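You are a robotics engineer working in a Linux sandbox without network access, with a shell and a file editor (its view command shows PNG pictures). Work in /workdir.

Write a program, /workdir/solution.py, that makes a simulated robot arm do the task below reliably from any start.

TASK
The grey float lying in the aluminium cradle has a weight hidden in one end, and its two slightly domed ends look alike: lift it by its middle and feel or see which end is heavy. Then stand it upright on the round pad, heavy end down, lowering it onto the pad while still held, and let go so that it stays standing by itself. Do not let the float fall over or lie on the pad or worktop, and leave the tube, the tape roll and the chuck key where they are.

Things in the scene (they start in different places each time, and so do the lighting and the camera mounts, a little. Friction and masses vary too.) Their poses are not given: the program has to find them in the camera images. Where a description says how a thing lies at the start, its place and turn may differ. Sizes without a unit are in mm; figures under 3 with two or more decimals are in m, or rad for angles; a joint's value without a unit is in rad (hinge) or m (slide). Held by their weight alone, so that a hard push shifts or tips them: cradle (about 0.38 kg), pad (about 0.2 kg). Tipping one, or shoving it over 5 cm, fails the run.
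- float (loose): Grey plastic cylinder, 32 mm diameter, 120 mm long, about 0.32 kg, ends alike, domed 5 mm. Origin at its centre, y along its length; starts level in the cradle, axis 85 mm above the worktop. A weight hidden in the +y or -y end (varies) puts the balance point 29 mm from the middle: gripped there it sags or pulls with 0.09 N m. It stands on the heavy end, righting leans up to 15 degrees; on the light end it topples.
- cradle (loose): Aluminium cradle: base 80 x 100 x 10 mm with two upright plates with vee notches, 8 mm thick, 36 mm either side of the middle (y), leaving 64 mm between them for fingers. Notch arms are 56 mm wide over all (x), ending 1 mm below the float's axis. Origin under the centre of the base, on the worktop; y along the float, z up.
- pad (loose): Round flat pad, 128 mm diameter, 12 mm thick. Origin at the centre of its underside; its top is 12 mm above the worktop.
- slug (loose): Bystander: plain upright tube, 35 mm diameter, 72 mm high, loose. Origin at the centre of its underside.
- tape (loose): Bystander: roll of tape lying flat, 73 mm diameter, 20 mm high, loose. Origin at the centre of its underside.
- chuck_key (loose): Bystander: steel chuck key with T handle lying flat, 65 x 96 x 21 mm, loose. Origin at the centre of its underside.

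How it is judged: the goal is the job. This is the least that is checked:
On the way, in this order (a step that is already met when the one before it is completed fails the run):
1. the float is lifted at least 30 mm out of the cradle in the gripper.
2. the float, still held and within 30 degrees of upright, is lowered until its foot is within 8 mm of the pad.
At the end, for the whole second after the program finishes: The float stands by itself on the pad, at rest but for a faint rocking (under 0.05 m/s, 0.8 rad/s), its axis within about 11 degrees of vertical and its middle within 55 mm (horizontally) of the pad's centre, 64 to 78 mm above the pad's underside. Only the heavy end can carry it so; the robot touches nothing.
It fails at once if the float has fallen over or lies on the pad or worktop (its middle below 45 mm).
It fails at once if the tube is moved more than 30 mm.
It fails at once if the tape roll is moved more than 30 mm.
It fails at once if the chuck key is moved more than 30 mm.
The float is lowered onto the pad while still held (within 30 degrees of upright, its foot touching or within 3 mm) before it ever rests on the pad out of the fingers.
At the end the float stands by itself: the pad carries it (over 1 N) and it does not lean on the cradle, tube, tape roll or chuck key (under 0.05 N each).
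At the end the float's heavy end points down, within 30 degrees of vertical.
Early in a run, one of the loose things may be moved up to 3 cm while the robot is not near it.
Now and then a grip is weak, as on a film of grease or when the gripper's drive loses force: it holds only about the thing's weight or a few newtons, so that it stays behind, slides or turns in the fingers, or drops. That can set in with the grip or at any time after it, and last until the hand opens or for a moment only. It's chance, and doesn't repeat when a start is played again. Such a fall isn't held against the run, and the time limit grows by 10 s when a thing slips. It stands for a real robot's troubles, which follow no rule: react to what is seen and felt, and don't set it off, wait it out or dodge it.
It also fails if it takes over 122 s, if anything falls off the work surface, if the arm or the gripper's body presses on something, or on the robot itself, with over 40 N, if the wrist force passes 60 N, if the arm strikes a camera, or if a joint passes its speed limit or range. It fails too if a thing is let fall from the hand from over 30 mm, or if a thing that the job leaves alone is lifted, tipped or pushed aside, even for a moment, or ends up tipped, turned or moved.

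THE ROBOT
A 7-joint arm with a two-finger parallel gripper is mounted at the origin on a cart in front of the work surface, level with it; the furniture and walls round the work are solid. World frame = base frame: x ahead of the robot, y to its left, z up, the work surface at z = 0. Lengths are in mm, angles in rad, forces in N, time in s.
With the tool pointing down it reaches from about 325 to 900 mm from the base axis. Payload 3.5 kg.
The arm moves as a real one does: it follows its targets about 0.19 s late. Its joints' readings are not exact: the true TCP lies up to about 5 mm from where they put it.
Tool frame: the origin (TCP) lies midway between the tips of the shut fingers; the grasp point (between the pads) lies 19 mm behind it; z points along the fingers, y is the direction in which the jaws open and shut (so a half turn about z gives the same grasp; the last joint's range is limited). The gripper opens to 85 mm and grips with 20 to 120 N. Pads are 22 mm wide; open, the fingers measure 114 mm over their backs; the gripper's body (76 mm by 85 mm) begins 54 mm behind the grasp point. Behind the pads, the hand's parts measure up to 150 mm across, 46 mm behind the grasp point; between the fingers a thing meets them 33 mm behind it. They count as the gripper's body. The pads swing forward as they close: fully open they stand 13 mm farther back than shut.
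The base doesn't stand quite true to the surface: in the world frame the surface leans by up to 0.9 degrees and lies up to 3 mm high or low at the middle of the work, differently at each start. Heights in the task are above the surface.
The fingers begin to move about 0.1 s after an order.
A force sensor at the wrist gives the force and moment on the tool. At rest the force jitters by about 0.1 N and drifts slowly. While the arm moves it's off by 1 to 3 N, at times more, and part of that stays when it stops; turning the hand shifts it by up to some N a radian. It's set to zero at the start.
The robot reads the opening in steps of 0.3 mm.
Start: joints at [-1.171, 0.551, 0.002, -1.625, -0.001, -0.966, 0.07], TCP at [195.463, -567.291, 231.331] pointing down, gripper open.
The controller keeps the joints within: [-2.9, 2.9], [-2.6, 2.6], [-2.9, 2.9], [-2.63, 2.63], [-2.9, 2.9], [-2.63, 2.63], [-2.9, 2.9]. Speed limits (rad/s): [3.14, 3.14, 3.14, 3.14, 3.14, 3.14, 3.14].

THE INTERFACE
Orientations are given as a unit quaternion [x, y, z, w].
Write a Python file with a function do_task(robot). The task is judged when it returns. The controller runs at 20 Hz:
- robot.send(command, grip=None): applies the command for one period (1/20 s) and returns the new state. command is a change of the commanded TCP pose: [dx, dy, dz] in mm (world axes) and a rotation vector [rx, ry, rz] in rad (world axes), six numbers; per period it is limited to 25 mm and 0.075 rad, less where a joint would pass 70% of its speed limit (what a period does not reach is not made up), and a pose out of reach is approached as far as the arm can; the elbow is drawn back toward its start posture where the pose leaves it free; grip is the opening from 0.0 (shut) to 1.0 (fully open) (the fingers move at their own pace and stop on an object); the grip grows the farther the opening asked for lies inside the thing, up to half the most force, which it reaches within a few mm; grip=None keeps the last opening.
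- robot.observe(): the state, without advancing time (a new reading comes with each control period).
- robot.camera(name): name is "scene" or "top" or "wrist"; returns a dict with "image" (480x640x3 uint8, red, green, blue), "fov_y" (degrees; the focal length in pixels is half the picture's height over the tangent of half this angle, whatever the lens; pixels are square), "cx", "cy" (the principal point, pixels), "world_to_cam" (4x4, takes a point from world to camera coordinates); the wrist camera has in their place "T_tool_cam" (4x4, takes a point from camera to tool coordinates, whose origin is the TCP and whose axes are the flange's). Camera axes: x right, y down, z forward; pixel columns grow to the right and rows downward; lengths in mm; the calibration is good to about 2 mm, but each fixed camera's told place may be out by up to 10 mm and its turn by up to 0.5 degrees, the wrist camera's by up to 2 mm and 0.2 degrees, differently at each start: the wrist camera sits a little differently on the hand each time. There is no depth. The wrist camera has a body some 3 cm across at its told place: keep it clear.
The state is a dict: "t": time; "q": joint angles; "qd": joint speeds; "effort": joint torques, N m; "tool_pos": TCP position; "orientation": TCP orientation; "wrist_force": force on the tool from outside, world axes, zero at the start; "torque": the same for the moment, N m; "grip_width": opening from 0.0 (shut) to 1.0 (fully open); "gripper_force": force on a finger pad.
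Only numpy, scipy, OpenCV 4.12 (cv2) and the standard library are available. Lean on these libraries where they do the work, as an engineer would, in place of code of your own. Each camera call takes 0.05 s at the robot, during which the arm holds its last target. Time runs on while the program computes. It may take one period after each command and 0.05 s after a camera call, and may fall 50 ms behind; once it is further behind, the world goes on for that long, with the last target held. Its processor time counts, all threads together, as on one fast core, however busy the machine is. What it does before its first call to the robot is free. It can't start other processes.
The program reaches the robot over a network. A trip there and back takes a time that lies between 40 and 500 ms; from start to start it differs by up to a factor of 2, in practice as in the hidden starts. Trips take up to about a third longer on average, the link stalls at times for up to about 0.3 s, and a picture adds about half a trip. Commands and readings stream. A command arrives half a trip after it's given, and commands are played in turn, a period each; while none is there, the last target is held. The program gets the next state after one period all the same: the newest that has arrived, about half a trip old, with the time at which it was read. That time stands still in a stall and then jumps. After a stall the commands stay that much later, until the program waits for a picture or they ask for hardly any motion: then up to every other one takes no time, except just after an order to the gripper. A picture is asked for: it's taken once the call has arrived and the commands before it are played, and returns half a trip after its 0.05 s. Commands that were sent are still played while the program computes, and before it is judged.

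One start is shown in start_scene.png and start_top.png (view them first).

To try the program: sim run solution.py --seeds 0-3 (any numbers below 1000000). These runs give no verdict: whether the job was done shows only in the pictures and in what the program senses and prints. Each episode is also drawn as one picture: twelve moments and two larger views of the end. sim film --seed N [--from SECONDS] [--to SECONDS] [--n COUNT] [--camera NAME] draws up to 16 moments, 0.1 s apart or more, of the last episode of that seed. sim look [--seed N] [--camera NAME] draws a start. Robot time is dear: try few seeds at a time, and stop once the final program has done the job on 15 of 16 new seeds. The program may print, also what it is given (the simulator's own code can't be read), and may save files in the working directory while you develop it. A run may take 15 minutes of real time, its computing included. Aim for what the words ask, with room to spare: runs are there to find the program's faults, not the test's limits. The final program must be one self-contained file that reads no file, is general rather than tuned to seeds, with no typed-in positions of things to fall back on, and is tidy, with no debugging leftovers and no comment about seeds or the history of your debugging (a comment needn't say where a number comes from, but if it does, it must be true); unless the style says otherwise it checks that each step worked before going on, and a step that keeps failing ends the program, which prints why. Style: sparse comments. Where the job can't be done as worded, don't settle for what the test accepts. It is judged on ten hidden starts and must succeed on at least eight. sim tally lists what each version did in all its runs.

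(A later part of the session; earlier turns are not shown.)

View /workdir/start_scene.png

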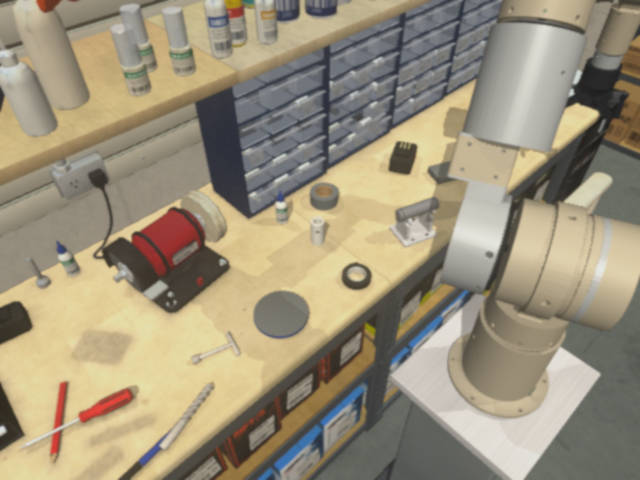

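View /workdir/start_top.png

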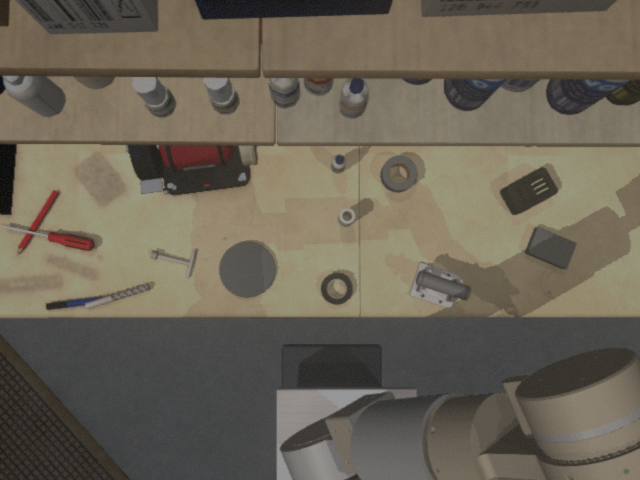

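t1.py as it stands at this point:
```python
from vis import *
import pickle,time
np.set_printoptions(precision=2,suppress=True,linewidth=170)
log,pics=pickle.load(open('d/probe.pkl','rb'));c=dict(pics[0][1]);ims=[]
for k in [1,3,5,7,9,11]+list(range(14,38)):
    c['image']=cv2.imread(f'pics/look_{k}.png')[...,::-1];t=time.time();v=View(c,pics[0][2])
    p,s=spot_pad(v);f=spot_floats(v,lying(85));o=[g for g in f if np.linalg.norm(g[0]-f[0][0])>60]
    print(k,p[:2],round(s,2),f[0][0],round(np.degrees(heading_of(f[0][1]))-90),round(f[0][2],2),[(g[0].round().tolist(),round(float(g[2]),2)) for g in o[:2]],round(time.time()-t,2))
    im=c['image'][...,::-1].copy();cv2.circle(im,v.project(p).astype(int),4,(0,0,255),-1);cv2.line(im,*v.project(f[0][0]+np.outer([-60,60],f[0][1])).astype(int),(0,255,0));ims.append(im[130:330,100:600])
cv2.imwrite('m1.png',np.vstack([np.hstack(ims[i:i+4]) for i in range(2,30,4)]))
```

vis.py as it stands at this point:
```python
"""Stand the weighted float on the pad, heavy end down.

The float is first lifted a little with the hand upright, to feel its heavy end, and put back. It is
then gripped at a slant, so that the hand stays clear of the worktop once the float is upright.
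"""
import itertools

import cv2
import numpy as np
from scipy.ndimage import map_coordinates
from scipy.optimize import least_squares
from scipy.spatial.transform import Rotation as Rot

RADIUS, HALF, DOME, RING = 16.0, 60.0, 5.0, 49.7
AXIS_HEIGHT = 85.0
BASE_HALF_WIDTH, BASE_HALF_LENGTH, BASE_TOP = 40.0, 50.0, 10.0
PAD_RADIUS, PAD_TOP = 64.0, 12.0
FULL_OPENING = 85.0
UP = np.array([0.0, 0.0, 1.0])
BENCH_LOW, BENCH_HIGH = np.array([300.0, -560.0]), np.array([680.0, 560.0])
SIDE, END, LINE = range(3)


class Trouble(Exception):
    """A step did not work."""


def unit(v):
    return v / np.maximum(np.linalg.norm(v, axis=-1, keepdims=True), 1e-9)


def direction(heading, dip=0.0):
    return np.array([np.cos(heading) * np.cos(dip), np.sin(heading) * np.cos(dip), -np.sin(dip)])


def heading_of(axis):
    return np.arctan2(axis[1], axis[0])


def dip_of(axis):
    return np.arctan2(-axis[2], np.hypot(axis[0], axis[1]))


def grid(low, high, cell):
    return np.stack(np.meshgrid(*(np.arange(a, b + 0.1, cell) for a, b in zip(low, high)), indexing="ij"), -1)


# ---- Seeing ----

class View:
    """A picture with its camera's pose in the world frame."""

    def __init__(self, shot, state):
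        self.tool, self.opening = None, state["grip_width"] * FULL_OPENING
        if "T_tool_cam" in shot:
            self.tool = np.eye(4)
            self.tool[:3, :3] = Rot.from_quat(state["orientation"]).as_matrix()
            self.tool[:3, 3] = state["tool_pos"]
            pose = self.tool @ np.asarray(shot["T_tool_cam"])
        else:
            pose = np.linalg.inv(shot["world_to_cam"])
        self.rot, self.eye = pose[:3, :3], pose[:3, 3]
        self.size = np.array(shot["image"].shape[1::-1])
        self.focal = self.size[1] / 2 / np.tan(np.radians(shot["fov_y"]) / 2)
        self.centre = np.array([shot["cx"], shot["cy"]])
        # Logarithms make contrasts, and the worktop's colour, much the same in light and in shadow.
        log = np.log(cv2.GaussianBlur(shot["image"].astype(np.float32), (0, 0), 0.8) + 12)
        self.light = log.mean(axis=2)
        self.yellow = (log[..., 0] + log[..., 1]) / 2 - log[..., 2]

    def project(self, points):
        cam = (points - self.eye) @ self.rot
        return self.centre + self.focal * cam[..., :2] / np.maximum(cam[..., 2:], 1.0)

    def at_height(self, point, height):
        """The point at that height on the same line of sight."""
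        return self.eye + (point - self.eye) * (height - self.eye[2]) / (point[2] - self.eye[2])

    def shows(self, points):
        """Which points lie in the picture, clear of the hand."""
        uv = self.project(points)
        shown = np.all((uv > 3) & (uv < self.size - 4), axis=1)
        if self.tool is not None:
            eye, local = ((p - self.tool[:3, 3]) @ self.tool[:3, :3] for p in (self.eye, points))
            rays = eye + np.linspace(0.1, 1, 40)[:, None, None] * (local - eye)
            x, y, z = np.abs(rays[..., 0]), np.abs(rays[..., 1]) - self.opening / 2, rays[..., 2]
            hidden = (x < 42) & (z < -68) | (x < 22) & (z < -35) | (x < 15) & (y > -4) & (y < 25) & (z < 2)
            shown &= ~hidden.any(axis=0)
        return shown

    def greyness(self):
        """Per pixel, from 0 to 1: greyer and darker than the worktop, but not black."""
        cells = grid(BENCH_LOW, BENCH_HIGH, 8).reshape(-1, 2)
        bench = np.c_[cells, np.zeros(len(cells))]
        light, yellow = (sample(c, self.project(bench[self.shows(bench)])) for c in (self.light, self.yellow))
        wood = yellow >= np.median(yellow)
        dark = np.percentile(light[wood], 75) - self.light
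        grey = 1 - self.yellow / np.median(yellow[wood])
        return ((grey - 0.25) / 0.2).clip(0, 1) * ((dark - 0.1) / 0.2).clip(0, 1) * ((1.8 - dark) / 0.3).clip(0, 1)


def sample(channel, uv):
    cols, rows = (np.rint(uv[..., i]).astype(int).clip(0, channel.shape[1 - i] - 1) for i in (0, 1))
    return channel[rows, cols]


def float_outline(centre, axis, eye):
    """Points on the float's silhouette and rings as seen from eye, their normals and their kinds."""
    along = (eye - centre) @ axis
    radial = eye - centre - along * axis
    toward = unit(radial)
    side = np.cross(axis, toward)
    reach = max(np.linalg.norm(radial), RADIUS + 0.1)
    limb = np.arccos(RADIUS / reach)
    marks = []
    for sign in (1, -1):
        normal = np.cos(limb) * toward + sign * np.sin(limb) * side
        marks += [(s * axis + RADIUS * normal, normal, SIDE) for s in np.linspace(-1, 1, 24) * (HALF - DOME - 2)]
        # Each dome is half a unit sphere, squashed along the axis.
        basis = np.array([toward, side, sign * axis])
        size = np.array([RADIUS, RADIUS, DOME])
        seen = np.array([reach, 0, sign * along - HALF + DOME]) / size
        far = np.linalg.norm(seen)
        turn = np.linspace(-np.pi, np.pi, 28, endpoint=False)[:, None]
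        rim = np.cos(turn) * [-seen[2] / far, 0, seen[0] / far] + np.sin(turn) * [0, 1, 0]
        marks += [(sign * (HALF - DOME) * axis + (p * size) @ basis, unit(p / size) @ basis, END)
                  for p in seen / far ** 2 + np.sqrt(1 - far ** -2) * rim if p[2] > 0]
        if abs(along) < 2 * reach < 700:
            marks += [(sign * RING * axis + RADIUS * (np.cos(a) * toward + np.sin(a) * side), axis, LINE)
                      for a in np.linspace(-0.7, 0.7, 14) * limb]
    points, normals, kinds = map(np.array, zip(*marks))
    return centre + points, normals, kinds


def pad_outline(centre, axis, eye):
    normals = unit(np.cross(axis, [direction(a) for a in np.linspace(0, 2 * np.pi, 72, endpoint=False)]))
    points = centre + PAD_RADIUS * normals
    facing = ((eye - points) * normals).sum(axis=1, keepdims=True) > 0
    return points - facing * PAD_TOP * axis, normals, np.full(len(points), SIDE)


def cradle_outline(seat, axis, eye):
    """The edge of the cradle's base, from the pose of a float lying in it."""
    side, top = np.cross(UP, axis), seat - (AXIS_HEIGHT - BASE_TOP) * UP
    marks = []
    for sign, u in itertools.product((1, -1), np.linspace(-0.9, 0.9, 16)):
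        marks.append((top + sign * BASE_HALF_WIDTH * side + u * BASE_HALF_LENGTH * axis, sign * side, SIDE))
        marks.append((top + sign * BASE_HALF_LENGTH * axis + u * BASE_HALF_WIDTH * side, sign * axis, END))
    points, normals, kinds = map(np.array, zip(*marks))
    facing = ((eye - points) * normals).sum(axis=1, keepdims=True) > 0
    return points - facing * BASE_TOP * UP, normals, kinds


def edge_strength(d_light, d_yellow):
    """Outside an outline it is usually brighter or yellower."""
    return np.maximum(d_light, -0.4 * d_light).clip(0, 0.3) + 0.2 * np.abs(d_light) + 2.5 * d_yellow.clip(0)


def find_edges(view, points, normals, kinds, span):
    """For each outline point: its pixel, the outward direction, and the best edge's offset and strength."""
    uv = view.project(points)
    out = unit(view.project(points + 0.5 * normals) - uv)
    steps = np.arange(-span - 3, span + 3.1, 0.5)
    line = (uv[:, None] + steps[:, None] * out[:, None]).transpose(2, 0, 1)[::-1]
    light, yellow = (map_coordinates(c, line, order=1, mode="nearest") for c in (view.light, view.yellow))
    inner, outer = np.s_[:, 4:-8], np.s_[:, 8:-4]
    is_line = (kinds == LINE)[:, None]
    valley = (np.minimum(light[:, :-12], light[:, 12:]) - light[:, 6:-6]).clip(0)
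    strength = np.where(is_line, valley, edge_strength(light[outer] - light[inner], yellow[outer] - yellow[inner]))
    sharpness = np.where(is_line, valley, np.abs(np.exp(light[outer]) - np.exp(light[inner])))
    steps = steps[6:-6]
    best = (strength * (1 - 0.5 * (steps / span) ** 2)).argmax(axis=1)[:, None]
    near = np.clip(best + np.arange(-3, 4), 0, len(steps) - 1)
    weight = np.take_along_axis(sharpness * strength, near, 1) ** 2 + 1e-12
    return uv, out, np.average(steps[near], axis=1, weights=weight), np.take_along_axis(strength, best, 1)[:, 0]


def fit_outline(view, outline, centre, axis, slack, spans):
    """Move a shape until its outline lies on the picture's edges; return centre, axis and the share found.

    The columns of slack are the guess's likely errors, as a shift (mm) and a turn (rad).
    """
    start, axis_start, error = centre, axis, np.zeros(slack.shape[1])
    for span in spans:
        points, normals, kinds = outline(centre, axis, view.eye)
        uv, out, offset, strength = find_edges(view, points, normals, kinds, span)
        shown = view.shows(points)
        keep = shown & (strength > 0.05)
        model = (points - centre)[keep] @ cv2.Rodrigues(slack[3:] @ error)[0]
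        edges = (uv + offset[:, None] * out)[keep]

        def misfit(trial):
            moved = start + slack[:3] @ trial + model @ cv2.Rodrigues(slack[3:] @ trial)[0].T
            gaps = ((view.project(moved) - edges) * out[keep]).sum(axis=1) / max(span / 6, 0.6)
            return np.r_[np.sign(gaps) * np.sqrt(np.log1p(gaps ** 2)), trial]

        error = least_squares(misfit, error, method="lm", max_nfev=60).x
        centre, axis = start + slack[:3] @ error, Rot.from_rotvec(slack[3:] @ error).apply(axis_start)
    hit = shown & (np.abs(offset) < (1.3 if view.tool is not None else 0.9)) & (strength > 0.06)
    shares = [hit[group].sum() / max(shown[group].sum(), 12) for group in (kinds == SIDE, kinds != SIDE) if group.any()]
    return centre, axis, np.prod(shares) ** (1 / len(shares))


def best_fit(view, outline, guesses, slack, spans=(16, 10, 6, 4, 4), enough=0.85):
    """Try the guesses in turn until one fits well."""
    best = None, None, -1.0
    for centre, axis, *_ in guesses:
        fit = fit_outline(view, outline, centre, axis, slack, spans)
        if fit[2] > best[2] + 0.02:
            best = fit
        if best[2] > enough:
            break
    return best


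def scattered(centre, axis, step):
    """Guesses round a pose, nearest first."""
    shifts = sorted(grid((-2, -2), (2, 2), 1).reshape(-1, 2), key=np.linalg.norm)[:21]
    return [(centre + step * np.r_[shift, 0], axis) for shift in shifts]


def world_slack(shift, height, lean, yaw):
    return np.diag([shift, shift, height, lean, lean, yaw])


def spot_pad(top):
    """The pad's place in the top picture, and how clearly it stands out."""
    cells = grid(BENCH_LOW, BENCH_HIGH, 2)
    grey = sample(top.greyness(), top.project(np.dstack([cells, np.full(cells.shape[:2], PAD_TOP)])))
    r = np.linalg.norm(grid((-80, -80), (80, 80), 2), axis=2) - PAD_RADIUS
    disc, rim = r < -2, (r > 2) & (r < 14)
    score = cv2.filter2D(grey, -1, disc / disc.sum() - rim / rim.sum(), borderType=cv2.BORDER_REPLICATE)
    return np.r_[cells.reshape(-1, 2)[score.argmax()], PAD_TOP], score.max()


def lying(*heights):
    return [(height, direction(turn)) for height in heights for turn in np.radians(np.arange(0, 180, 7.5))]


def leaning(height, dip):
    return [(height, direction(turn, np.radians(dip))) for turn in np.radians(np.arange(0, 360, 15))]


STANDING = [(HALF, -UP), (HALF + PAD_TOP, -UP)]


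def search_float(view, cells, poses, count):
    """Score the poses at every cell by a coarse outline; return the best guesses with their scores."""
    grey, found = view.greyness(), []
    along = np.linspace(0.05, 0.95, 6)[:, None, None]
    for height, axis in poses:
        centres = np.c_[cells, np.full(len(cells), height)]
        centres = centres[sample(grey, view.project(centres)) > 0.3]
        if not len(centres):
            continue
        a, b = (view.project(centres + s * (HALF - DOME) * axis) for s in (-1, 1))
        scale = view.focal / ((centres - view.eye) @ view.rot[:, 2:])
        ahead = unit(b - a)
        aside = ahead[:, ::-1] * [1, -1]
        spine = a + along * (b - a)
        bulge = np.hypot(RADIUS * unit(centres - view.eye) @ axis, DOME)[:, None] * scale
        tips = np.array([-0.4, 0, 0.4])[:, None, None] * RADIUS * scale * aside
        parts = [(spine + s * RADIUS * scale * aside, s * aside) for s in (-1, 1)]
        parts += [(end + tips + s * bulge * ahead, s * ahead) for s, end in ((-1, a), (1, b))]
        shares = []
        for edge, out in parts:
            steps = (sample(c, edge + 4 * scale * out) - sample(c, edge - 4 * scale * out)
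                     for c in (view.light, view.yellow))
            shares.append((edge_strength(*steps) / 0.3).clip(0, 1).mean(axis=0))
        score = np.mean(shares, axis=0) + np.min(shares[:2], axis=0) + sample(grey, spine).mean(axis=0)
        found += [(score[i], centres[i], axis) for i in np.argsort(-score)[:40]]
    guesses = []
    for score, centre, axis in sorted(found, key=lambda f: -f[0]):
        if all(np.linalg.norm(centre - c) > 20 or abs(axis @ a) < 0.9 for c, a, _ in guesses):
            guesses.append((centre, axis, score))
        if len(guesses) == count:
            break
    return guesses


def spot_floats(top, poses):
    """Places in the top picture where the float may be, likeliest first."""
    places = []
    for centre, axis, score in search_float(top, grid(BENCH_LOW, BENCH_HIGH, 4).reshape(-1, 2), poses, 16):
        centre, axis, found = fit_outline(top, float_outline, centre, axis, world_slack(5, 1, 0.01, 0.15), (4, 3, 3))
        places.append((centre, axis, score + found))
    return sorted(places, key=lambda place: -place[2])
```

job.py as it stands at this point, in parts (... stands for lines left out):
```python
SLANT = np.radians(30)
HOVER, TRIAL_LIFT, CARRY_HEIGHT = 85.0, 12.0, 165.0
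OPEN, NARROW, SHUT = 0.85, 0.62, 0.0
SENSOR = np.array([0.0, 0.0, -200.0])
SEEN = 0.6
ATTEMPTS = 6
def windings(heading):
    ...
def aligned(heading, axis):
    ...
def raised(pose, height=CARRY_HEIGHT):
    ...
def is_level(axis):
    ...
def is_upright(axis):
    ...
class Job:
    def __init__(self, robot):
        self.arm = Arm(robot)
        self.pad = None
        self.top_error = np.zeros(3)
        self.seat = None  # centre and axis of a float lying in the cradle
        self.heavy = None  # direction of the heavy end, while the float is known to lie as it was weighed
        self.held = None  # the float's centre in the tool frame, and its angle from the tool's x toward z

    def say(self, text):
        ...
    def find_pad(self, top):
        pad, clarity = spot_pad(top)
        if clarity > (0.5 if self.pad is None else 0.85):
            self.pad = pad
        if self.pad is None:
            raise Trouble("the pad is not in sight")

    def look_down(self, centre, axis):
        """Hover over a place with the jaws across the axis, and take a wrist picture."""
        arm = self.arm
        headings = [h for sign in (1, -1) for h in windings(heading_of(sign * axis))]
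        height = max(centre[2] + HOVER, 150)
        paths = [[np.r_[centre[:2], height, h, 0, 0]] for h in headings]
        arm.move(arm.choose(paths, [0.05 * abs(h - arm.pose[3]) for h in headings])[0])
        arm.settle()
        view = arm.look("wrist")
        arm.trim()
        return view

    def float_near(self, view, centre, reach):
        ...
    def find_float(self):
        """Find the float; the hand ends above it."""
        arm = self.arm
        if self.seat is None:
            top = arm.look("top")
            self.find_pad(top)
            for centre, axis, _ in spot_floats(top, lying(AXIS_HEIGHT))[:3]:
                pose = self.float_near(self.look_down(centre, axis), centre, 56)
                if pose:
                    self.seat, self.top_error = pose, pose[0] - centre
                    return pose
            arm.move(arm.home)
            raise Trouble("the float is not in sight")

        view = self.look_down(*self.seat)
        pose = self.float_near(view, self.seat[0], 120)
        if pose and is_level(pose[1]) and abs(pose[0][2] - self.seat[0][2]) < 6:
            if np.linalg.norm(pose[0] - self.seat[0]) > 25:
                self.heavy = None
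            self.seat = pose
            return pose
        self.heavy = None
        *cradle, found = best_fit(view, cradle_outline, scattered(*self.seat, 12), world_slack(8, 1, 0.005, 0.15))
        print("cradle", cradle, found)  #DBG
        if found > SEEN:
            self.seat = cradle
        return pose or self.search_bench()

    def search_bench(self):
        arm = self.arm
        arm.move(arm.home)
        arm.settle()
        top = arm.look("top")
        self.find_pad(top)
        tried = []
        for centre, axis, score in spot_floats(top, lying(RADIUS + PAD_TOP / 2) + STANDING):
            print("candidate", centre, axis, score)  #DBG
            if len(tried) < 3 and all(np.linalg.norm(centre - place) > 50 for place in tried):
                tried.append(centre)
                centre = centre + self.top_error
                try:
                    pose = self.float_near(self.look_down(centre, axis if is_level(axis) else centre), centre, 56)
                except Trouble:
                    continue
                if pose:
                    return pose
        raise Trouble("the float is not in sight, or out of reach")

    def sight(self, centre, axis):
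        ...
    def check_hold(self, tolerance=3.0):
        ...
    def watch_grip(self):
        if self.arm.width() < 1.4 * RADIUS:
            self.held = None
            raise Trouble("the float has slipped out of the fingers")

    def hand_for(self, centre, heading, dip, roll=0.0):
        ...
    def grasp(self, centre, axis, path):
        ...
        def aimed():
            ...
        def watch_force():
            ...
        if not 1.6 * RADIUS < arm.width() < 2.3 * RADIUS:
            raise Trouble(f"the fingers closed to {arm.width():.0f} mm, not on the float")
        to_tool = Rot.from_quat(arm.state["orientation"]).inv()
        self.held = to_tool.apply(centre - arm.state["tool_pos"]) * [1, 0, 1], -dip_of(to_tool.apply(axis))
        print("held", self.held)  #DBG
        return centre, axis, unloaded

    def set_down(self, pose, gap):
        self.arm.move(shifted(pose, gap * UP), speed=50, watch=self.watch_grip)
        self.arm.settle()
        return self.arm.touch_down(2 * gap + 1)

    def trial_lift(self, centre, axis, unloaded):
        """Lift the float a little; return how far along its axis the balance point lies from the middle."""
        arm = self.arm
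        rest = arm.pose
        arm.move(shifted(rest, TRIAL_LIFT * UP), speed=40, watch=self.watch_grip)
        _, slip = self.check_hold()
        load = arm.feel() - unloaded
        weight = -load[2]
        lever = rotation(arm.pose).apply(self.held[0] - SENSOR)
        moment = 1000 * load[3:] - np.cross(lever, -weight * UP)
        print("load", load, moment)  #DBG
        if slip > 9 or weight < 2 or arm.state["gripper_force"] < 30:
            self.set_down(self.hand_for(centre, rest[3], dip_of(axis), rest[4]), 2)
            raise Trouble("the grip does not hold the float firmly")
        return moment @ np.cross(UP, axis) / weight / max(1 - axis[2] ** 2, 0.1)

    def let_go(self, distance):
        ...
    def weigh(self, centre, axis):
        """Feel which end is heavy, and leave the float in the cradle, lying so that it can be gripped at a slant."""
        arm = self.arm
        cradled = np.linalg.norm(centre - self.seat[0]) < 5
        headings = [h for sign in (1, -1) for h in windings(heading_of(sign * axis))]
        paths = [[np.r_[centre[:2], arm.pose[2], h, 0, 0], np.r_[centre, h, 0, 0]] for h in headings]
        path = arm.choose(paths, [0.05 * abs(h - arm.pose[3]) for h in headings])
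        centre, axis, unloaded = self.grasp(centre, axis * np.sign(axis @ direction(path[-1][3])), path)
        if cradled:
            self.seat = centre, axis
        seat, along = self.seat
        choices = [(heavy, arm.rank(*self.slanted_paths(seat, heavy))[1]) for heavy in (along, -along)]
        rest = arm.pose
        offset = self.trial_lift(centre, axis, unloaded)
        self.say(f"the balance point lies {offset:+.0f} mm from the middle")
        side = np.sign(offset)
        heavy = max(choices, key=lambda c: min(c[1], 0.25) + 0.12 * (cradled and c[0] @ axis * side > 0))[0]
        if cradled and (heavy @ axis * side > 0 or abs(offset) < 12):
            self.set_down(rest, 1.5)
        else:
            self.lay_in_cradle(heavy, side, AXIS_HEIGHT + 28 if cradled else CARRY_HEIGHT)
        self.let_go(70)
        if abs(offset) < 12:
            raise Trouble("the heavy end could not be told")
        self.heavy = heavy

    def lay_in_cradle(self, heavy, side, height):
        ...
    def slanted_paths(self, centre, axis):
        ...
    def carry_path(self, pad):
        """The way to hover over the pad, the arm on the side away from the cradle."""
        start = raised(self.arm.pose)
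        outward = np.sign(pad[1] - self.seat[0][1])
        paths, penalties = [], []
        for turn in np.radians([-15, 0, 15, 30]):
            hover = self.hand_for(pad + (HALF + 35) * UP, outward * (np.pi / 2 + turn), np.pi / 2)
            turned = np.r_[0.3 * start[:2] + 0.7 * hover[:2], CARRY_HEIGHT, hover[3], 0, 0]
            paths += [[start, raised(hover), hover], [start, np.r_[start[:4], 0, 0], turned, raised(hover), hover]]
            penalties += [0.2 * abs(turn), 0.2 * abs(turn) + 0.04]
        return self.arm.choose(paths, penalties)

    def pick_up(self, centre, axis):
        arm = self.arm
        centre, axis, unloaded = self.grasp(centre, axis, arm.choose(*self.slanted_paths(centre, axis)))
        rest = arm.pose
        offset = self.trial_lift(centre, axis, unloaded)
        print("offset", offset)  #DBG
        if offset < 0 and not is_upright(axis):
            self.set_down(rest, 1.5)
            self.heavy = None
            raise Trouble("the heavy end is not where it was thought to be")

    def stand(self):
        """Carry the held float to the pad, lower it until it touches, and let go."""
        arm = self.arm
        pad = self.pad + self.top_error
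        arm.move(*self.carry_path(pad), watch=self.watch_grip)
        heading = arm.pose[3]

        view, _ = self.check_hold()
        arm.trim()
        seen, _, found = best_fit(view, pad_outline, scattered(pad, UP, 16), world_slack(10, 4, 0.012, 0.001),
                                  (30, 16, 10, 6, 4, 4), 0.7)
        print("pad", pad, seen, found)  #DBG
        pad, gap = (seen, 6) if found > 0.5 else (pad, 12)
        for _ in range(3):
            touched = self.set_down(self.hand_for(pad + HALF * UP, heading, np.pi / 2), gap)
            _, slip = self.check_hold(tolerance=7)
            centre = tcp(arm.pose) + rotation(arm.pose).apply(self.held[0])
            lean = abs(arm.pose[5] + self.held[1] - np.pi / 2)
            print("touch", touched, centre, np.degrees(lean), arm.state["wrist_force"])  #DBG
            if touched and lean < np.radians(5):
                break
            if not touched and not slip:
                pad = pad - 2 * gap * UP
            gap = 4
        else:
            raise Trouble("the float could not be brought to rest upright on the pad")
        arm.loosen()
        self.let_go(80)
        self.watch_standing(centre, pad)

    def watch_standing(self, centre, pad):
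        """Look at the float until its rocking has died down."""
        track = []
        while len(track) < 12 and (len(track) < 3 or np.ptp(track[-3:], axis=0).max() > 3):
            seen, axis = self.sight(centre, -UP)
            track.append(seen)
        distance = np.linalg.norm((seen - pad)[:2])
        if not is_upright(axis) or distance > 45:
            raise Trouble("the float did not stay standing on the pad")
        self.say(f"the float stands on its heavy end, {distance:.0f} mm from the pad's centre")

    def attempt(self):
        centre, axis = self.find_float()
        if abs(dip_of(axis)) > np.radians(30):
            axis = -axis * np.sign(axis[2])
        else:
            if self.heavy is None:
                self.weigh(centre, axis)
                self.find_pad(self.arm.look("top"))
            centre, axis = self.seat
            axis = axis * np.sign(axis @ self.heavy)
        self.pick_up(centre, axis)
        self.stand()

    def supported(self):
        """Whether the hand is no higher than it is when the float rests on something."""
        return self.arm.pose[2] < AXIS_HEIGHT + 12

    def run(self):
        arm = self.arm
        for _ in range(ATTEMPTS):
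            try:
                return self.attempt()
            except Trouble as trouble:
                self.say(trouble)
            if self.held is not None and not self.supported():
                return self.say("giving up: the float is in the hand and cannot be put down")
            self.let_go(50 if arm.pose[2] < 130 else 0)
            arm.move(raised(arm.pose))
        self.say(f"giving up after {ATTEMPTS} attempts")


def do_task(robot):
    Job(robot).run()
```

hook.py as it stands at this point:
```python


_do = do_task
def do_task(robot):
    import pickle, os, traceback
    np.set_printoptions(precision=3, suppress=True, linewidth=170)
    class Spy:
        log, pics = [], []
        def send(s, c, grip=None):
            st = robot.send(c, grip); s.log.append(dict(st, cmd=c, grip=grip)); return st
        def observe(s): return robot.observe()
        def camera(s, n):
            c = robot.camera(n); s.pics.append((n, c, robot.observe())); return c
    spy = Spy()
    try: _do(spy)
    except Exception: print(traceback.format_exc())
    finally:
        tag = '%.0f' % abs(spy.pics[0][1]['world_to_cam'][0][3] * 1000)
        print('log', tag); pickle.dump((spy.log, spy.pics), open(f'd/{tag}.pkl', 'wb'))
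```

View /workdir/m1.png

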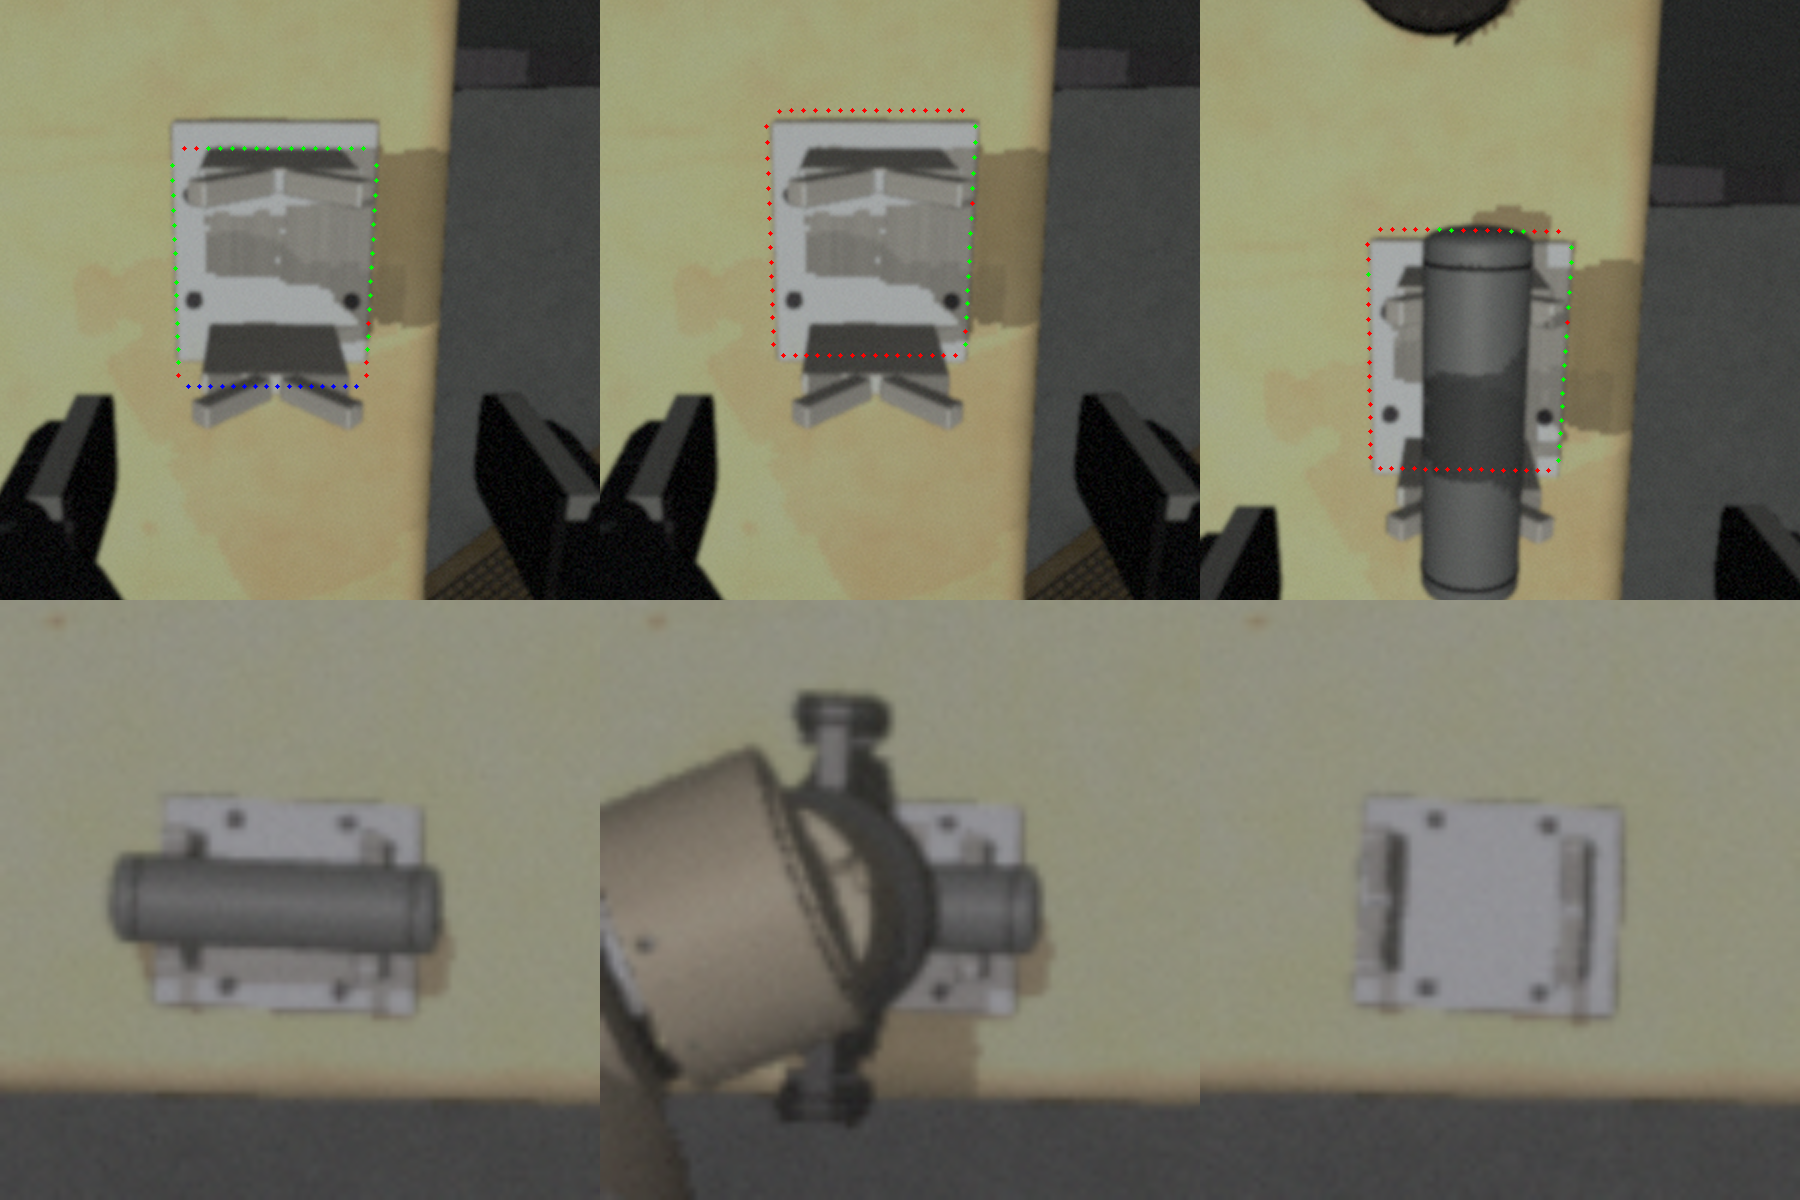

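```bash
cd /workdir; python3 - <<'E'
s=open('vis.py').read()
s=s.replace("import itertools\n","import copy\nimport itertools\n")
s=s.replace('''    def at_height(self, point, height):
        """The point at that height on the same line of sight."""
        return self.eye + (point - self.eye) * (height - self.eye[2]) / (point[2] - self.eye[2])
''','''    def colour_only(self):
        view = copy.copy(self)
        view.light = np.zeros_like(self.light)
        return view
''')
a=s.index("def spot_floats");b=s.index("        centre, axis, found = fit_outline(top")
s=s[:a]+'''def spot_floats(top, poses, earlier=None):
    """Places in the top picture where the float may be, likeliest first; only changed ones, given an earlier picture."""
    cells = grid(BENCH_LOW, BENCH_HIGH, 4).reshape(-1, 2)
    if earlier:
        change = top.light - earlier.light
        change = cv2.GaussianBlur(np.abs(change - np.median(change)), (0, 0), 4)
        cells = cells[sample(change, top.project(np.c_[cells, np.full(len(cells), 40)])) > 0.07]
    places = []
    for centre, axis, score in search_float(top, cells, poses, 16):
'''+s[b:]
s=s.replace("np.array([680.0, 560.0])","np.array([640.0, 560.0])")
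open('vis.py','w').write(s)

s=open('job.py').read()
s=s.replace("        self.pad = None\n","        self.first_top = None\n        self.pad = None\n")
s=s.replace("toward z\n","toward z\n        self.aloft = self.placed = False\n")
s=s.replace("        if clarity > (0.5 if self.pad is None else 0.85):","        if clarity > 0.5 if self.pad is None else clarity > 0.8 and np.linalg.norm(pad - self.pad) < 60:")
s=s.replace('''            top = arm.look("top")
            self.find_pad(top)
            for centre, axis, _ in spot_floats(top, lying(AXIS_HEIGHT))[:3]:
                pose = self.float_near(self.look_down(centre, axis), centre, 56)
                if pose:
                    self.seat, self.top_error = pose, pose[0] - centre
                    return pose
            arm.move(arm.home)
            raise Trouble("the float is not in sight")
''','''            top = self.first_top = self.survey()
            pose, place = self.inspect(spot_floats(top, lying(AXIS_HEIGHT)))
            self.seat, self.top_error = pose, pose[0] - place
            return pose
''')
s=s.replace('''        arm = self.arm
        if self.seat is None:''','''        if self.seat is None:''')
s=s.replace("best_fit(view, cradle_outline, scattered(*self.seat, 12), world_slack(8, 1, 0.005, 0.15))","best_fit(view.colour_only(), cradle_outline, scattered(*self.seat, 12),\n                                  world_slack(8, 1, 0.005, 0.15), enough=0.7)")
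a=s.index("        return pose or self.search_bench()");b=s.index("    def sight")
s=s[:a]+'''        return pose or self.inspect(spot_floats(self.survey(), lying(RADIUS + PAD_TOP / 2) + STANDING, self.first_top))[0]

    def survey(self):
        """Take a top picture with the arm out of the way."""
        if not np.allclose(self.arm.pose, self.arm.home):
            self.arm.move(self.arm.home)
            self.arm.settle()
        top = self.arm.look("top")
        self.find_pad(top)
        return top

    def inspect(self, places):
        """Look closely at the likeliest places; return the float's pose and the place that led to it."""
        tried = []
        for place, axis, score in places:
            print("candidate", place, axis, score)  #DBG
            if len(tried) == 3 or any(np.linalg.norm(place - other) < 50 for other in tried):
                continue
            centre = place + self.top_error
            try:
                view = self.look_down(centre, axis if is_level(axis) else centre)
            except Trouble:
                continue
            tried.append(place)
            pose = self.float_near(view, centre, 56)
            if pose:
                return pose, place
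        raise Trouble("the float is not in sight within reach")

'''+s[b:]
s=s.replace("max(centre[2] + HOVER, 150)","max(centre[2] + HOVER, CARRY_HEIGHT)")
s=s.replace('''            self.held = None
            raise Trouble("the float has slipped''','''            self.aloft = False
            raise Trouble("the float has slipped''')
s=s.replace('''    def set_down(self, pose, gap):
        self.arm.move(shifted(pose, gap * UP), speed=50, watch=self.watch_grip)
        self.arm.settle()
        return self.arm.touch_down(2 * gap + 1)
''','''    def weak(self):
        return self.arm.state["gripper_force"] < 35

    def set_down(self, pose, gap):
        """Go to gap above the pose and creep down; tell whether the float was felt to land."""
        self.arm.move(shifted(pose, gap * UP), speed=50, watch=self.watch_grip)
        self.arm.settle()
        return self.arm.touch_down(2 * gap + 1) or self.weak()

    def put_back(self, pose):
        self.set_down(pose, 1.5)
        self.aloft = False
''')
s=s.replace("        rest = arm.pose\n        arm.move(shifted(rest, TRIAL","        rest, self.aloft = arm.pose, True\n        arm.move(shifted(rest, TRIAL")
s=s.replace('''weight < 2 or arm.state["gripper_force"] < 30:
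            self.set_down(self.hand_for(centre, rest[3], dip_of(axis), rest[4]), 2)''','''weight < 2 or self.weak():
            self.put_back(self.hand_for(centre, rest[3], dip_of(axis), rest[4]))''')
s=s.replace("self.set_down(rest, 1.5)","self.put_back(rest)")
s=s.replace("        self.held = None\n        self.arm.move(backed_off","        self.aloft = False\n        self.arm.move(backed_off")
s=s.replace("(HALF + 35)","(HALF + 48)")
s=s.replace('''        for _ in range(3):
            touched''','''        for limit in np.radians([5, 8, 12]):
            touched''').replace('''            if touched and lean < np.radians(5):
                break
            if not touched and not slip:
                pad = pad - 2 * gap * UP
''','''            if not touched and not slip:
                pad = pad - gap * UP
            elif lean < limit:
                break
''')
s=s.replace('''        self.let_go(80)
        self.watch_standing(centre, pad)

    def watch_standing(self, centre, pad):''','''        self.let_go(80)
        self.pad, self.placed = pad - self.top_error, True
        self.watch_standing(centre)

    def off_centre(self, centre):
        return np.linalg.norm((centre - self.pad - self.top_error)[:2])

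    def watch_standing(self, centre):''')
s=s.replace('''        distance = np.linalg.norm((seen - pad)[:2])
        if not is_upright(axis) or distance > 45:''','''        if not is_upright(axis) or self.off_centre(seen) > 45:''').replace("{distance:.0f} mm from the pad's","{self.off_centre(seen):.0f} mm from the pad's")
a=s.index("    def attempt");b=s.index("def do_task")
s=s[:a]+'''    def attempt(self):
        centre, axis = self.find_float()
        if self.placed and is_upright(axis) and self.off_centre(centre) < 45:
            return self.say("the float stands on the pad")
        if abs(dip_of(axis)) > np.radians(30):
            axis = -axis * np.sign(axis[2])
        else:
            if self.heavy is None:
                self.weigh(centre, axis)
                self.find_pad(self.arm.look("top"))
            centre, axis = self.seat
            axis = axis * np.sign(axis @ self.heavy)
        self.pick_up(centre, axis)
        self.stand()

    def run(self):
        troubles = []
        while True:
            try:
                return self.attempt()
            except Trouble as trouble:
                troubles.append(str(trouble))
            if self.aloft:
                return self.say(f"stopping with the float in the hand: {troubles[-1]}")
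            self.say(troubles[-1])
            self.let_go(50 if self.arm.pose[2] < 140 else 0)
            self.arm.move(raised(self.arm.pose))
            if troubles.count(troubles[-1]) == 3 or len(troubles) == ATTEMPTS:
                return self.say(f"giving up after {len(troubles)} attempts: {troubles[-1]}")


'''+s[b:]
open('job.py','w').write(s)
E
cat > t8.py <<'E'
from vis import *
import pickle,time
np.set_printoptions(precision=2,suppress=True,linewidth=170)
for tag,k,t,c,ax in (('57227',10,11,[386.96,183.3,87.5],[-0.035,-0.999,0]),('82508',9,10,[407.6,-234.8,79.3],[-0.03,-1,0])):
    log,pics=pickle.load(open(f'd/{tag}.pkl','rb'));V=[View(c_,s) for n,c_,s in pics];print([n for n,_,_ in pics][k:t+1])
    for d in ([0,0,0],[10,-15,0],[-8,20,0]): print(best_fit(V[k].colour_only(),cradle_outline,scattered(np.array(c)+d,np.array(ax),12),world_slack(8,1,.005,.15),enough=.7))
    for p in spot_floats(V[t],lying(22)+STANDING,V[0])[:5]: print(p)
E
python3 t8.py; python3 t1.py | cut -c1-120 | awk '{print}' | head -30
cat > inject2.py <<'E'


_stand = Job.stand
def _faulty(self, fired=[]):
    if fired: return _stand(self)
    fired.append(1); arm = self.arm; pad = self.pad + self.top_error; c = self.seat[0]
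    spot = pad + [0, 0, 24] if pad[1] > 200 else np.r_[c[0] + 90, c[1] * 0.6, c[2] - 60]
    p = arm.pose.copy(); p[:3] = spot; p[3] = np.sign(p[3]) * 0.9; p[4:] = 0, -SLANT
    arm.move(raised(arm.pose), raised(p), p); arm.settle(); arm.grip(0.55); self.aloft = False
    print("INJECT", spot)
    raise Trouble("injected")
Job.stand = _faulty
E
cat vis.py arm.py job.py inject2.py hook.py > inj.py; sim run inj.py --seeds 3,7
```

```text
['wrist', 'top']
(array([385.77, 187.05,  87.02]), array([-0.04, -1.  ,  0.  ]), np.float64(0.7905694150420949))
(array([385.78, 187.04,  87.02]), array([-0.04, -1.  ,  0.  ]), np.float64(0.7905694150420949))
(array([385.78, 187.07,  86.97]), array([-0.04, -1.  ,  0.  ]), np.float64(0.7905694150420949))
(array([ 429.53, -104.01,   72.  ]), array([-0.01,  0.02, -1.  ]), np.float64(3.60226599883908))
(array([ 435.68, -131.7 ,   60.  ]), array([ 0.,  0., -1.]), np.float64(3.112368449613033))
(array([ 429.41, -103.63,   60.08]), array([-0.,  0., -1.]), np.float64(2.983019673096538))
(array([ 436.79, -147.84,   22.01]), array([-0.15,  0.99,  0.  ]), np.float64(2.2846951563410443))
(array([ 467.63, -160.68,   22.  ]), array([-0.7 ,  0.72,  0.  ]), np.float64(2.127897831968146))
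['wrist', 'top']
(array([ 409.31, -233.38,   78.49]), array([-0.03, -1.  , -0.  ]), np.float64(0.7905694150420949))
(array([ 409.33, -233.45,   78.42]), array([-0.03, -1.  , -0.  ]), np.float64(0.7905694150420949))
(array([ 409.32, -233.31,   78.53]), array([-0.03, -1.  , -0.  ]), np.float64(0.7905694150420949))
(array([299.12, -20.68,  60.07]), array([-0., -0., -1.]), np.float64(3.0593777583739117))
(array([302.15, -52.64,  71.99]), array([-0.04,  0.01, -1.  ]), np.float64(2.724230617582945))
(array([ 412.07, -235.83,   21.88]), array([-0.48,  0.88,  0.  ]), np.float64(2.5904528941184086))
(array([ 388.62, -229.15,   59.96]), array([-0.  ,  0.01, -1.  ]), np.float64(2.5584438169544965))
(array([ 305.27, -348.22,   59.92]), array([-0.05,  0.  , -1.  ]), np.float64(2.356595133517285))
1 [432. 270.] 1.0 [ 390.82 -245.1    84.99] 17 3.71 [([567.0, -384.0, 85.0], 3.08), ([588.0, -382.0, 85.0], 2.81)] 1.29
3 [ 398. -174.] 1.0 [420.38 208.74  84.68] -19 3.67 [([574.0, -384.0, 85.0], 2.82), ([601.0, 300.0, 85.0], 2.73)] 1.42
5 [370. 182.] 1.0 [ 394.71 -228.89   85.04] -2 3.58 [([601.0, 332.0, 85.0], 2.94), ([617.0, 413.0, 85.0], 2.74)] 1.29
7 [ 388. -208.] 1.0 [399.03 276.3   85.03] -13 3.94 [([574.0, 295.0, 85.0], 2.83), ([573.0, 348.0, 85.0], 2.78)] 1.26
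9 [386. 200.] 0.99 [ 384.15 -266.47   84.65] -14 3.69 [([573.0, 384.0, 85.0], 2.86), ([587.0, 336.0, 85.0], 2.86)] 1.28
11 [ 398. -180.] 1.0 [378.24 193.88  84.6 ] -4 3.79 [([616.0, 272.0, 85.0], 2.76), ([596.0, 386.0, 85.0], 2.62)] 1.0
14 [402. 266.] 1.0 [ 387.53 -155.31   85.15] -16 3.73 [([616.0, 369.0, 85.0], 2.82), ([580.0, -368.0, 85.0], 2.8)] 1.0
15 [ 438. -254.] 0.99 [353.7  247.76  84.76] 17 3.52 [([588.0, 325.0, 85.0], 2.87), ([588.0, 292.0, 85.0], 2.86)] 0.95
16 [438. 140.] 0.99 [ 375.23 -169.42   84.78] 12 3.68 [([610.0, 254.0, 85.0], 2.88), ([536.0, -411.0, 85.0], 2.85)] 0.97
17 [ 408. -166.] 0.99 [425.01 182.38  84.77] -24 3.98 [([557.0, -360.0, 85.0], 2.76), ([574.0, -354.0, 85.0], 2.73)] 1.1
18 [ 334. -176.] 0.72 [394.   173.56  84.81] -35 3.95 [([577.0, 333.0, 85.0], 2.83), ([528.0, -400.0, 85.0], 2.8)] 1.25
19 [378. 254.] 0.99 [ 392.48 -250.63   84.59] -23 3.72 [([615.0, 320.0, 85.0], 2.7), ([638.0, 426.0, 85.0], 2.7)] 1.28
20 [394. 180.] 1.0 [ 382.85 -231.76   85.28] -14 3.66 [([570.0, -413.0, 85.0], 2.61), ([613.0, 277.0, 85.0], 2.6)] 1.27
21 [410. 250.] 1.0 [ 427.78 -171.98   84.92] 28 3.73 [([558.0, -393.0, 85.0], 2.78), ([543.0, -405.0, 85.0], 2.7)] 1.39
22 [ 428. -292.] 0.99 [368.57 255.24  85.15] -22 3.77 [([564.0, -403.0, 85.0], 2.68), ([551.0, -415.0, 85.0], 2.66)] 1.1
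23 [442. 250.] 0.99 [ 419.3  -224.25   85.15] -1 3.56 [([597.0, 377.0, 85.0], 2.77), ([603.0, 273.0, 85.0], 2.77)] 1.2
24 [ 380. -220.] 1.0 [455.62 162.04  85.06] -4 3.87 [([625.0, 288.0, 85.0], 2.43), ([629.0, 411.0, 85.0], 2.38)] 1.1
25 [420. 194.] 0.98 [ 392.72 -160.09   85.1 ] -18 3.78 [([599.0, 261.0, 85.0], 2.94), ([595.0, 357.0, 85.0], 2.89)] 1.12
26 [412. 248.] 0.98 [ 380.15 -222.16   84.7 ] -29 3.76 [([553.0, -390.0, 85.0], 2.78), ([564.0, -377.0, 85.0], 2.63)] 1.
27 [406. 184.] 1.0 [ 395.32 -197.72   84.61] 7 3.53 [([600.0, 413.0, 85.0], 2.9), ([607.0, 439.0, 85.0], 2.73)] 1.19
28 [ 358. -140.] 0.91 [417.08 192.97  84.66] -24 3.59 [([539.0, -360.0, 85.0], 2.87), ([511.0, -375.0, 85.0], 2.75)] 1.0
29 [386. 224.] 0.99 [ 367.09 -172.95   84.72] -1 3.69 [([582.0, 274.0, 85.0], 2.81), ([585.0, 357.0, 85.0], 2.8)] 1.24
30 [ 428. -152.] 1.0 [451.56 290.8   84.73] -16 3.61 [([616.0, 380.0, 85.0], 2.91), ([634.0, 400.0, 85.0], 2.86)] 1.21
31 [386. 192.] 0.99 [ 387.05 -159.19   85.14] 6 3.37 [([616.0, 262.0, 85.0], 2.98), ([578.0, -405.0, 85.0], 2.84)] 1.21
32 [ 352. -208.] 0.84 [400.11 217.71  84.64] -11 3.57 [([360.0, 500.0, 85.0], 3.33), ([356.0, 515.0, 85.0], 2.98)] 1.29
33 [ 400. -172.] 1.0 [374.7  183.    84.61] 3 3.81 [([604.0, 408.0, 85.0], 2.75), ([591.0, 286.0, 85.0], 2.69)] 1.26
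34 [450. 178.] 0.99 [ 393.08 -112.12   84.72] -11 3.53 [([570.0, -356.0, 85.0], 3.15), ([617.0, 344.0, 85.0], 2.82)] 1.3
35 [ 362. -198.] 0.91 [460.   308.47  84.95] -15 3.8 [([553.0, -372.0, 85.0], 3.0), ([582.0, -368.0, 85.0], 2.83)] 1.18
36 [ 338. -242.] 0.75 [375.48 157.59  84.71] -19 3.84 [([584.0, 275.0, 85.0], 2.83), ([583.0, 332.0, 85.0], 2.8)] 1.27
37 [ 450. -142.] 1.0 [404.56 219.57  84.76] 1 3.84 [([565.0, -393.0, 85.0], 2.88), ([554.0, -375.0, 85.0], 2.82)] 1.48
seed 3: ran (116.87 s, 3.91 s of it while the program computed)
  peaks (forces smoothed over 0.04 s; joint_speed as a share of its limit): {'wrist_N': 15.48, 'joint_speed': 0.44}
  printed:
    candidate [ 409.363 -239.268   85.248] [ 0.031  1.    -0.001] 3.603783858488374
    rooms [0.522 0.635] 1
    near [ 408.204 -234.185   77.905] [ 0.03   1.    -0.011] 0.9519716382329886
    rooms [0.506 0.571] 1
    sight [ 407.748 -234.345   78.534] [-0.029 -1.     0.007] 0.9440586233651662
    sight [ 407.633 -234.282   79.239] [-0.03  -1.     0.003] 0.9342616483545746
    held (array([ -0.152,  -0.   , -16.511]), np.float64(-0.0028185482234672305))
    rooms [0.091 0.461 0.496 0.36  0.016] 2
    rooms [-0.237  0.13   0.43   0.176 -0.142] 2
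    hold [ -0.06   -0.    -16.483] 0.31624724517226993 0.8857103130373326 59.466015100479126 30.0983606557377
    load [ 0.006  0.092 -3.578  0.11  -0.013  0.006] [110.913 -13.472   5.713]
    [ 16.0 s] the balance point lies +31 mm from the middle
    rooms [0.091 0.461 0.496 0.36  0.016] 2
    sight [ 408.838 -233.979   79.193] [-0.037 -0.999 -0.002] 0.8548504142651103
    sight [ 407.557 -234.805   79.193] [-0.033 -0.999 -0.002] 0.9701425001453319
    held (array([  0.055,   0.   , -15.599]), np.float64(0.5291855136502712))
    hold [  0.058  -0.    -15.577] 30.96787869121003 0.9701425001453319 59.45193886756897 30.0983606557377
    load [-0.03  -0.058 -3.391  0.416 -0.023  0.008] [101.574 -11.616   7.928]
    offset 30.049508479028052
    INJECT [ 497.633 -140.569   19.239]
    [ 37.8 s] injected
    rooms [0.534 0.235] 0
    near [ 464.552 -173.199   89.788] [-0.732  0.677  0.068] 0.408248290463863
    near [ 414.03  -203.486   57.277] [-0.314  0.342 -0.886] 0.6698641270570836
    cradle [array([ 410.528, -232.333,   78.409]), array([-0.031, -1.   ,  0.003])] 0.7828813612588127
    candidate [ 496.434 -142.631   21.779] [-0.633  0.774  0.002] 4.0
    rooms [0.242 0.169] 1
    near [ 503.995 -152.977   89.576] [-0.987  0.162  0.008] 0.23570226039551584
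    near [ 496.306 -137.116   12.284] [-0.624  0.782 -0.008] 0.95394450112334
    rooms [0.192 0.159] 1
    sight [ 495.897 -137.562   11.474] [ 0.623 -0.782  0.016] 0.982607368881035
    sight [ 495.765 -137.758   11.777] [ 0.624 -0.781  0.018] 1.0
    held (array([-0.078,  0.   , -7.955]), np.float64(-0.017728825214971045))
    rooms [0.075 0.442 0.491 0.374 0.03 ] 2
    rooms [-0.235  0.134  0.434  0.156 -0.157] 2
    hold [ 0.165 -0.    -7.817] -0.502022794799381 1.0 59.4828325510025 29.819672131147538
    load [-0.099  0.025 -3.498  0.075  0.054  0.009] [74.79  54.414  9.086]
    [ 66.3 s] the balance point lies +26 mm from the middle
    rooms [0.147] 0
    hold [ 0.271 -0.    -7.648] -0.7602316358199357 0.9468641529479986 59.48284149169922 29.819672131147538
    rooms [0.074 0.441 0.5   0.373 0.029] 2
    sight [ 411.35  -228.118   79.432] [-0.032 -0.999 -0.001] 0.8717797887081347
    sight [ 410.788 -228.388   79.379] [-0.028 -1.    -0.002] 0.9074852129730301
    held (array([ -0.463,   0.   , -15.786]), np.float64(0.5289143572680164))
    hold [  0.002  -0.    -15.237] 30.92497947333503 0.9393364366277243 59.418824315071106 30.0983606557377
    load [ 0.093  0.079 -3.487  0.417 -0.013  0.004] [95.15  -2.935  4.305]
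    offset 27.297984465936445
    rooms [-0.161  0.364 -0.071  0.357  0.047  0.356  0.161  0.345] 3
    hold [ -0.184  -0.    -12.888] 31.022011128339845 0.9393364366277243 59.59142088890076 30.0983606557377
    pad [402.84  177.083   4.657] [406.042 177.35    6.447] 0.9791666666666666
    hold [ -0.111  -0.    -14.066] 29.936676480948 0.828416869579514 59.727246165275574 30.0983606557377
    touch True [406.042 177.35   69.047] 0.0 [-0.701 -0.501 -1.536]
    sight [402.505 168.272  66.55 ] [ 0.048  0.092 -0.995] 0.7905694150420949
    sight [404.514 167.355  66.292] [ 0.014  0.105 -0.994] 0.7905694150420949
    sight [403.518 169.238  67.037] [ 0.032  0.085 -0.996] 0.7949493345141213
    [114.8 s] the float stands on its heavy end, 8 mm from the pad's centre
    log 82508
seed 7: stopped at 132.01 s: out of time (132.01 s, 6.26 s of it while the program computed)
  peaks (forces smoothed over 0.04 s; joint_speed as a share of its limit): {'wrist_N': 19.52, 'joint_speed': 0.41}
  printed:
    candidate [ 400.048 -180.451   85.175] [ 0.265  0.964 -0.   ] 3.722994168276781
    rooms [0.444 0.561] 1
    near [ 396.568 -183.788   81.302] [0.275 0.961 0.02 ] 0.9860132971832694
    rooms [0.429 0.496] 1
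    sight [ 396.38  -184.001   80.998] [-0.276 -0.961 -0.014] 1.0
    sight [ 396.25  -184.263   81.716] [-0.276 -0.961 -0.011] 1.0
    held (array([  0.266,  -0.   , -16.319]), np.float64(0.010454952210734848))
    rooms [-0.087  0.189  0.503  0.423  0.222] 2
    rooms [-0.487  0.082  0.389  0.389  0.21 ] 2
    hold [  0.22   -0.    -15.722] -0.07291476749961368 0.982607368881035 59.47502553462982 30.0983606557377
    load [-0.058 -0.025 -3.579 -0.079  0.027  0.002] [-79.853  27.401   1.954]
    [ 16.2 s] the balance point lies -24 mm from the middle
    rooms [-0.491  0.079  0.406  0.406  0.208] 2
    sight [ 395.327 -184.4     80.004] [0.277 0.961 0.009] 0.9591663046625439
    sight [ 394.957 -184.708   80.439] [0.278 0.961 0.01 ] 0.9393364366277243
    held (array([ -0.567,  -0.   , -16.473]), np.float64(0.5244446141772178))
    hold [ -0.446  -0.    -16.412] 30.341264823394095 1.0 59.42102551460266 30.377049180327862
    load [ 0.09  -0.018 -3.435 -0.403  0.111 -0.007] [-96.296  22.13   -6.587]
    offset 28.7173130753092
    INJECT [396.521 228.663  32.127]
    [ 42.2 s] injected
    rooms [-0.01   0.103] 1
    near [ 322.885 -169.627   79.345] [-0.028  0.992 -0.122] 0.39148014634313566
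    near [ 386.924 -209.013   56.321] [ 0.159 -0.39  -0.907] 0.7155417527999327
    cradle [array([ 394.819, -183.451,   80.778]), array([-0.269, -0.963, -0.012])] 0.7828813612588127
    candidate [371.069 190.572  60.067] [ 0.022  0.017 -1.   ] 3.133296678014794
    rooms [ 0.322 -0.061 -0.088] 0
    near [330.093 165.312  81.816] [-0.034  0.993 -0.109] 0.5270462766947299
    near [397.154 230.261  42.192] [0.615 0.758 0.218] 0.7588760486027064
    rooms [0.457 0.303] 0
    sight [394.867 229.582  33.239] [0.623 0.782 0.017] 0.9805806756909202
    sight [394.989 229.202  31.4  ] [0.619 0.785 0.018] 0.9013878188659973
    held (array([ -0.327,   0.   , -14.823]), np.float64(-0.01791909672486594))
    rooms [-0.069  0.211  0.464  0.432  0.207] 2
    rooms [-0.506  0.06   0.344  0.344  0.204] 2
    hold [  0.298  -0.    -13.511] 0.603801412858075 0.906366931324606 36.879308223724365 30.655737704918028
    load [ 0.403  0.043 -1.497  0.026 -0.073 -0.006] [ 26.086 -73.006  -6.17 ]
    [ 79.7 s] the grip does not hold the float firmly
    rooms [0.521 0.425] 1
    near [ 323.892 -168.907   83.945] [-0.029  0.992 -0.119] 0.39148014634313566
    near [ 390.386 -212.626   47.708] [ 0.281 -0.404 -0.871] 0.67700320038633
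    cradle [array([ 394.84 , -183.182,   80.562]), array([-0.27 , -0.963, -0.012])] 0.7828813612588127
    candidate [394.294 230.311  22.39 ] [0.609 0.793 0.001] 3.2520078474867224
    rooms [0.317 0.256] 1
    near [400.915 213.952  91.13 ] [ 0.972  0.233 -0.031] 0.27429019252949666
    near [395.234 228.098  32.264] [0.621 0.784 0.023] 0.9702470357310181
    rooms [0.429 0.248] 1
    sight [394.989 227.798  31.41 ] [-0.622 -0.783 -0.021] 0.9475142485638551
    sight [394.872 227.471  30.491] [-0.624 -0.782 -0.013] 0.8576900278702358
    held (array([ 0.729,  0.   , -6.725]), np.float64(0.012457324853713099))
    rooms [-0.069  0.211  0.337  0.337  0.207] 2
    rooms [-0.48   0.084  0.247  0.247  0.224] 2
    hold [ 0.998 -0.    -5.107] -2.6122559438782833 0.8129695813681377 59.45664167404175 29.540983606557372
    [110.3 s] the float has moved 3 mm in the fingers
    load [-0.155 -0.119 -3.484 -0.058  0.057 -0.001] [-60.43   58.755  -0.739]
    [110.9 s] the balance point lies -24 mm from the middle
    rooms [0.175] 0
    hold [-0.171 -0.    -4.248] -0.45776711542254284 0.9428090415820634 59.48288977146149 29.540983606557372
    rooms [-0.075  0.203  0.531  0.434  0.215] 2
    log 61538
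seed 3 drawn, picture: /workdir/pics/film_13_3.png
seed 7 drawn, picture: /workdir/pics/film_13_7.png
2 run
```

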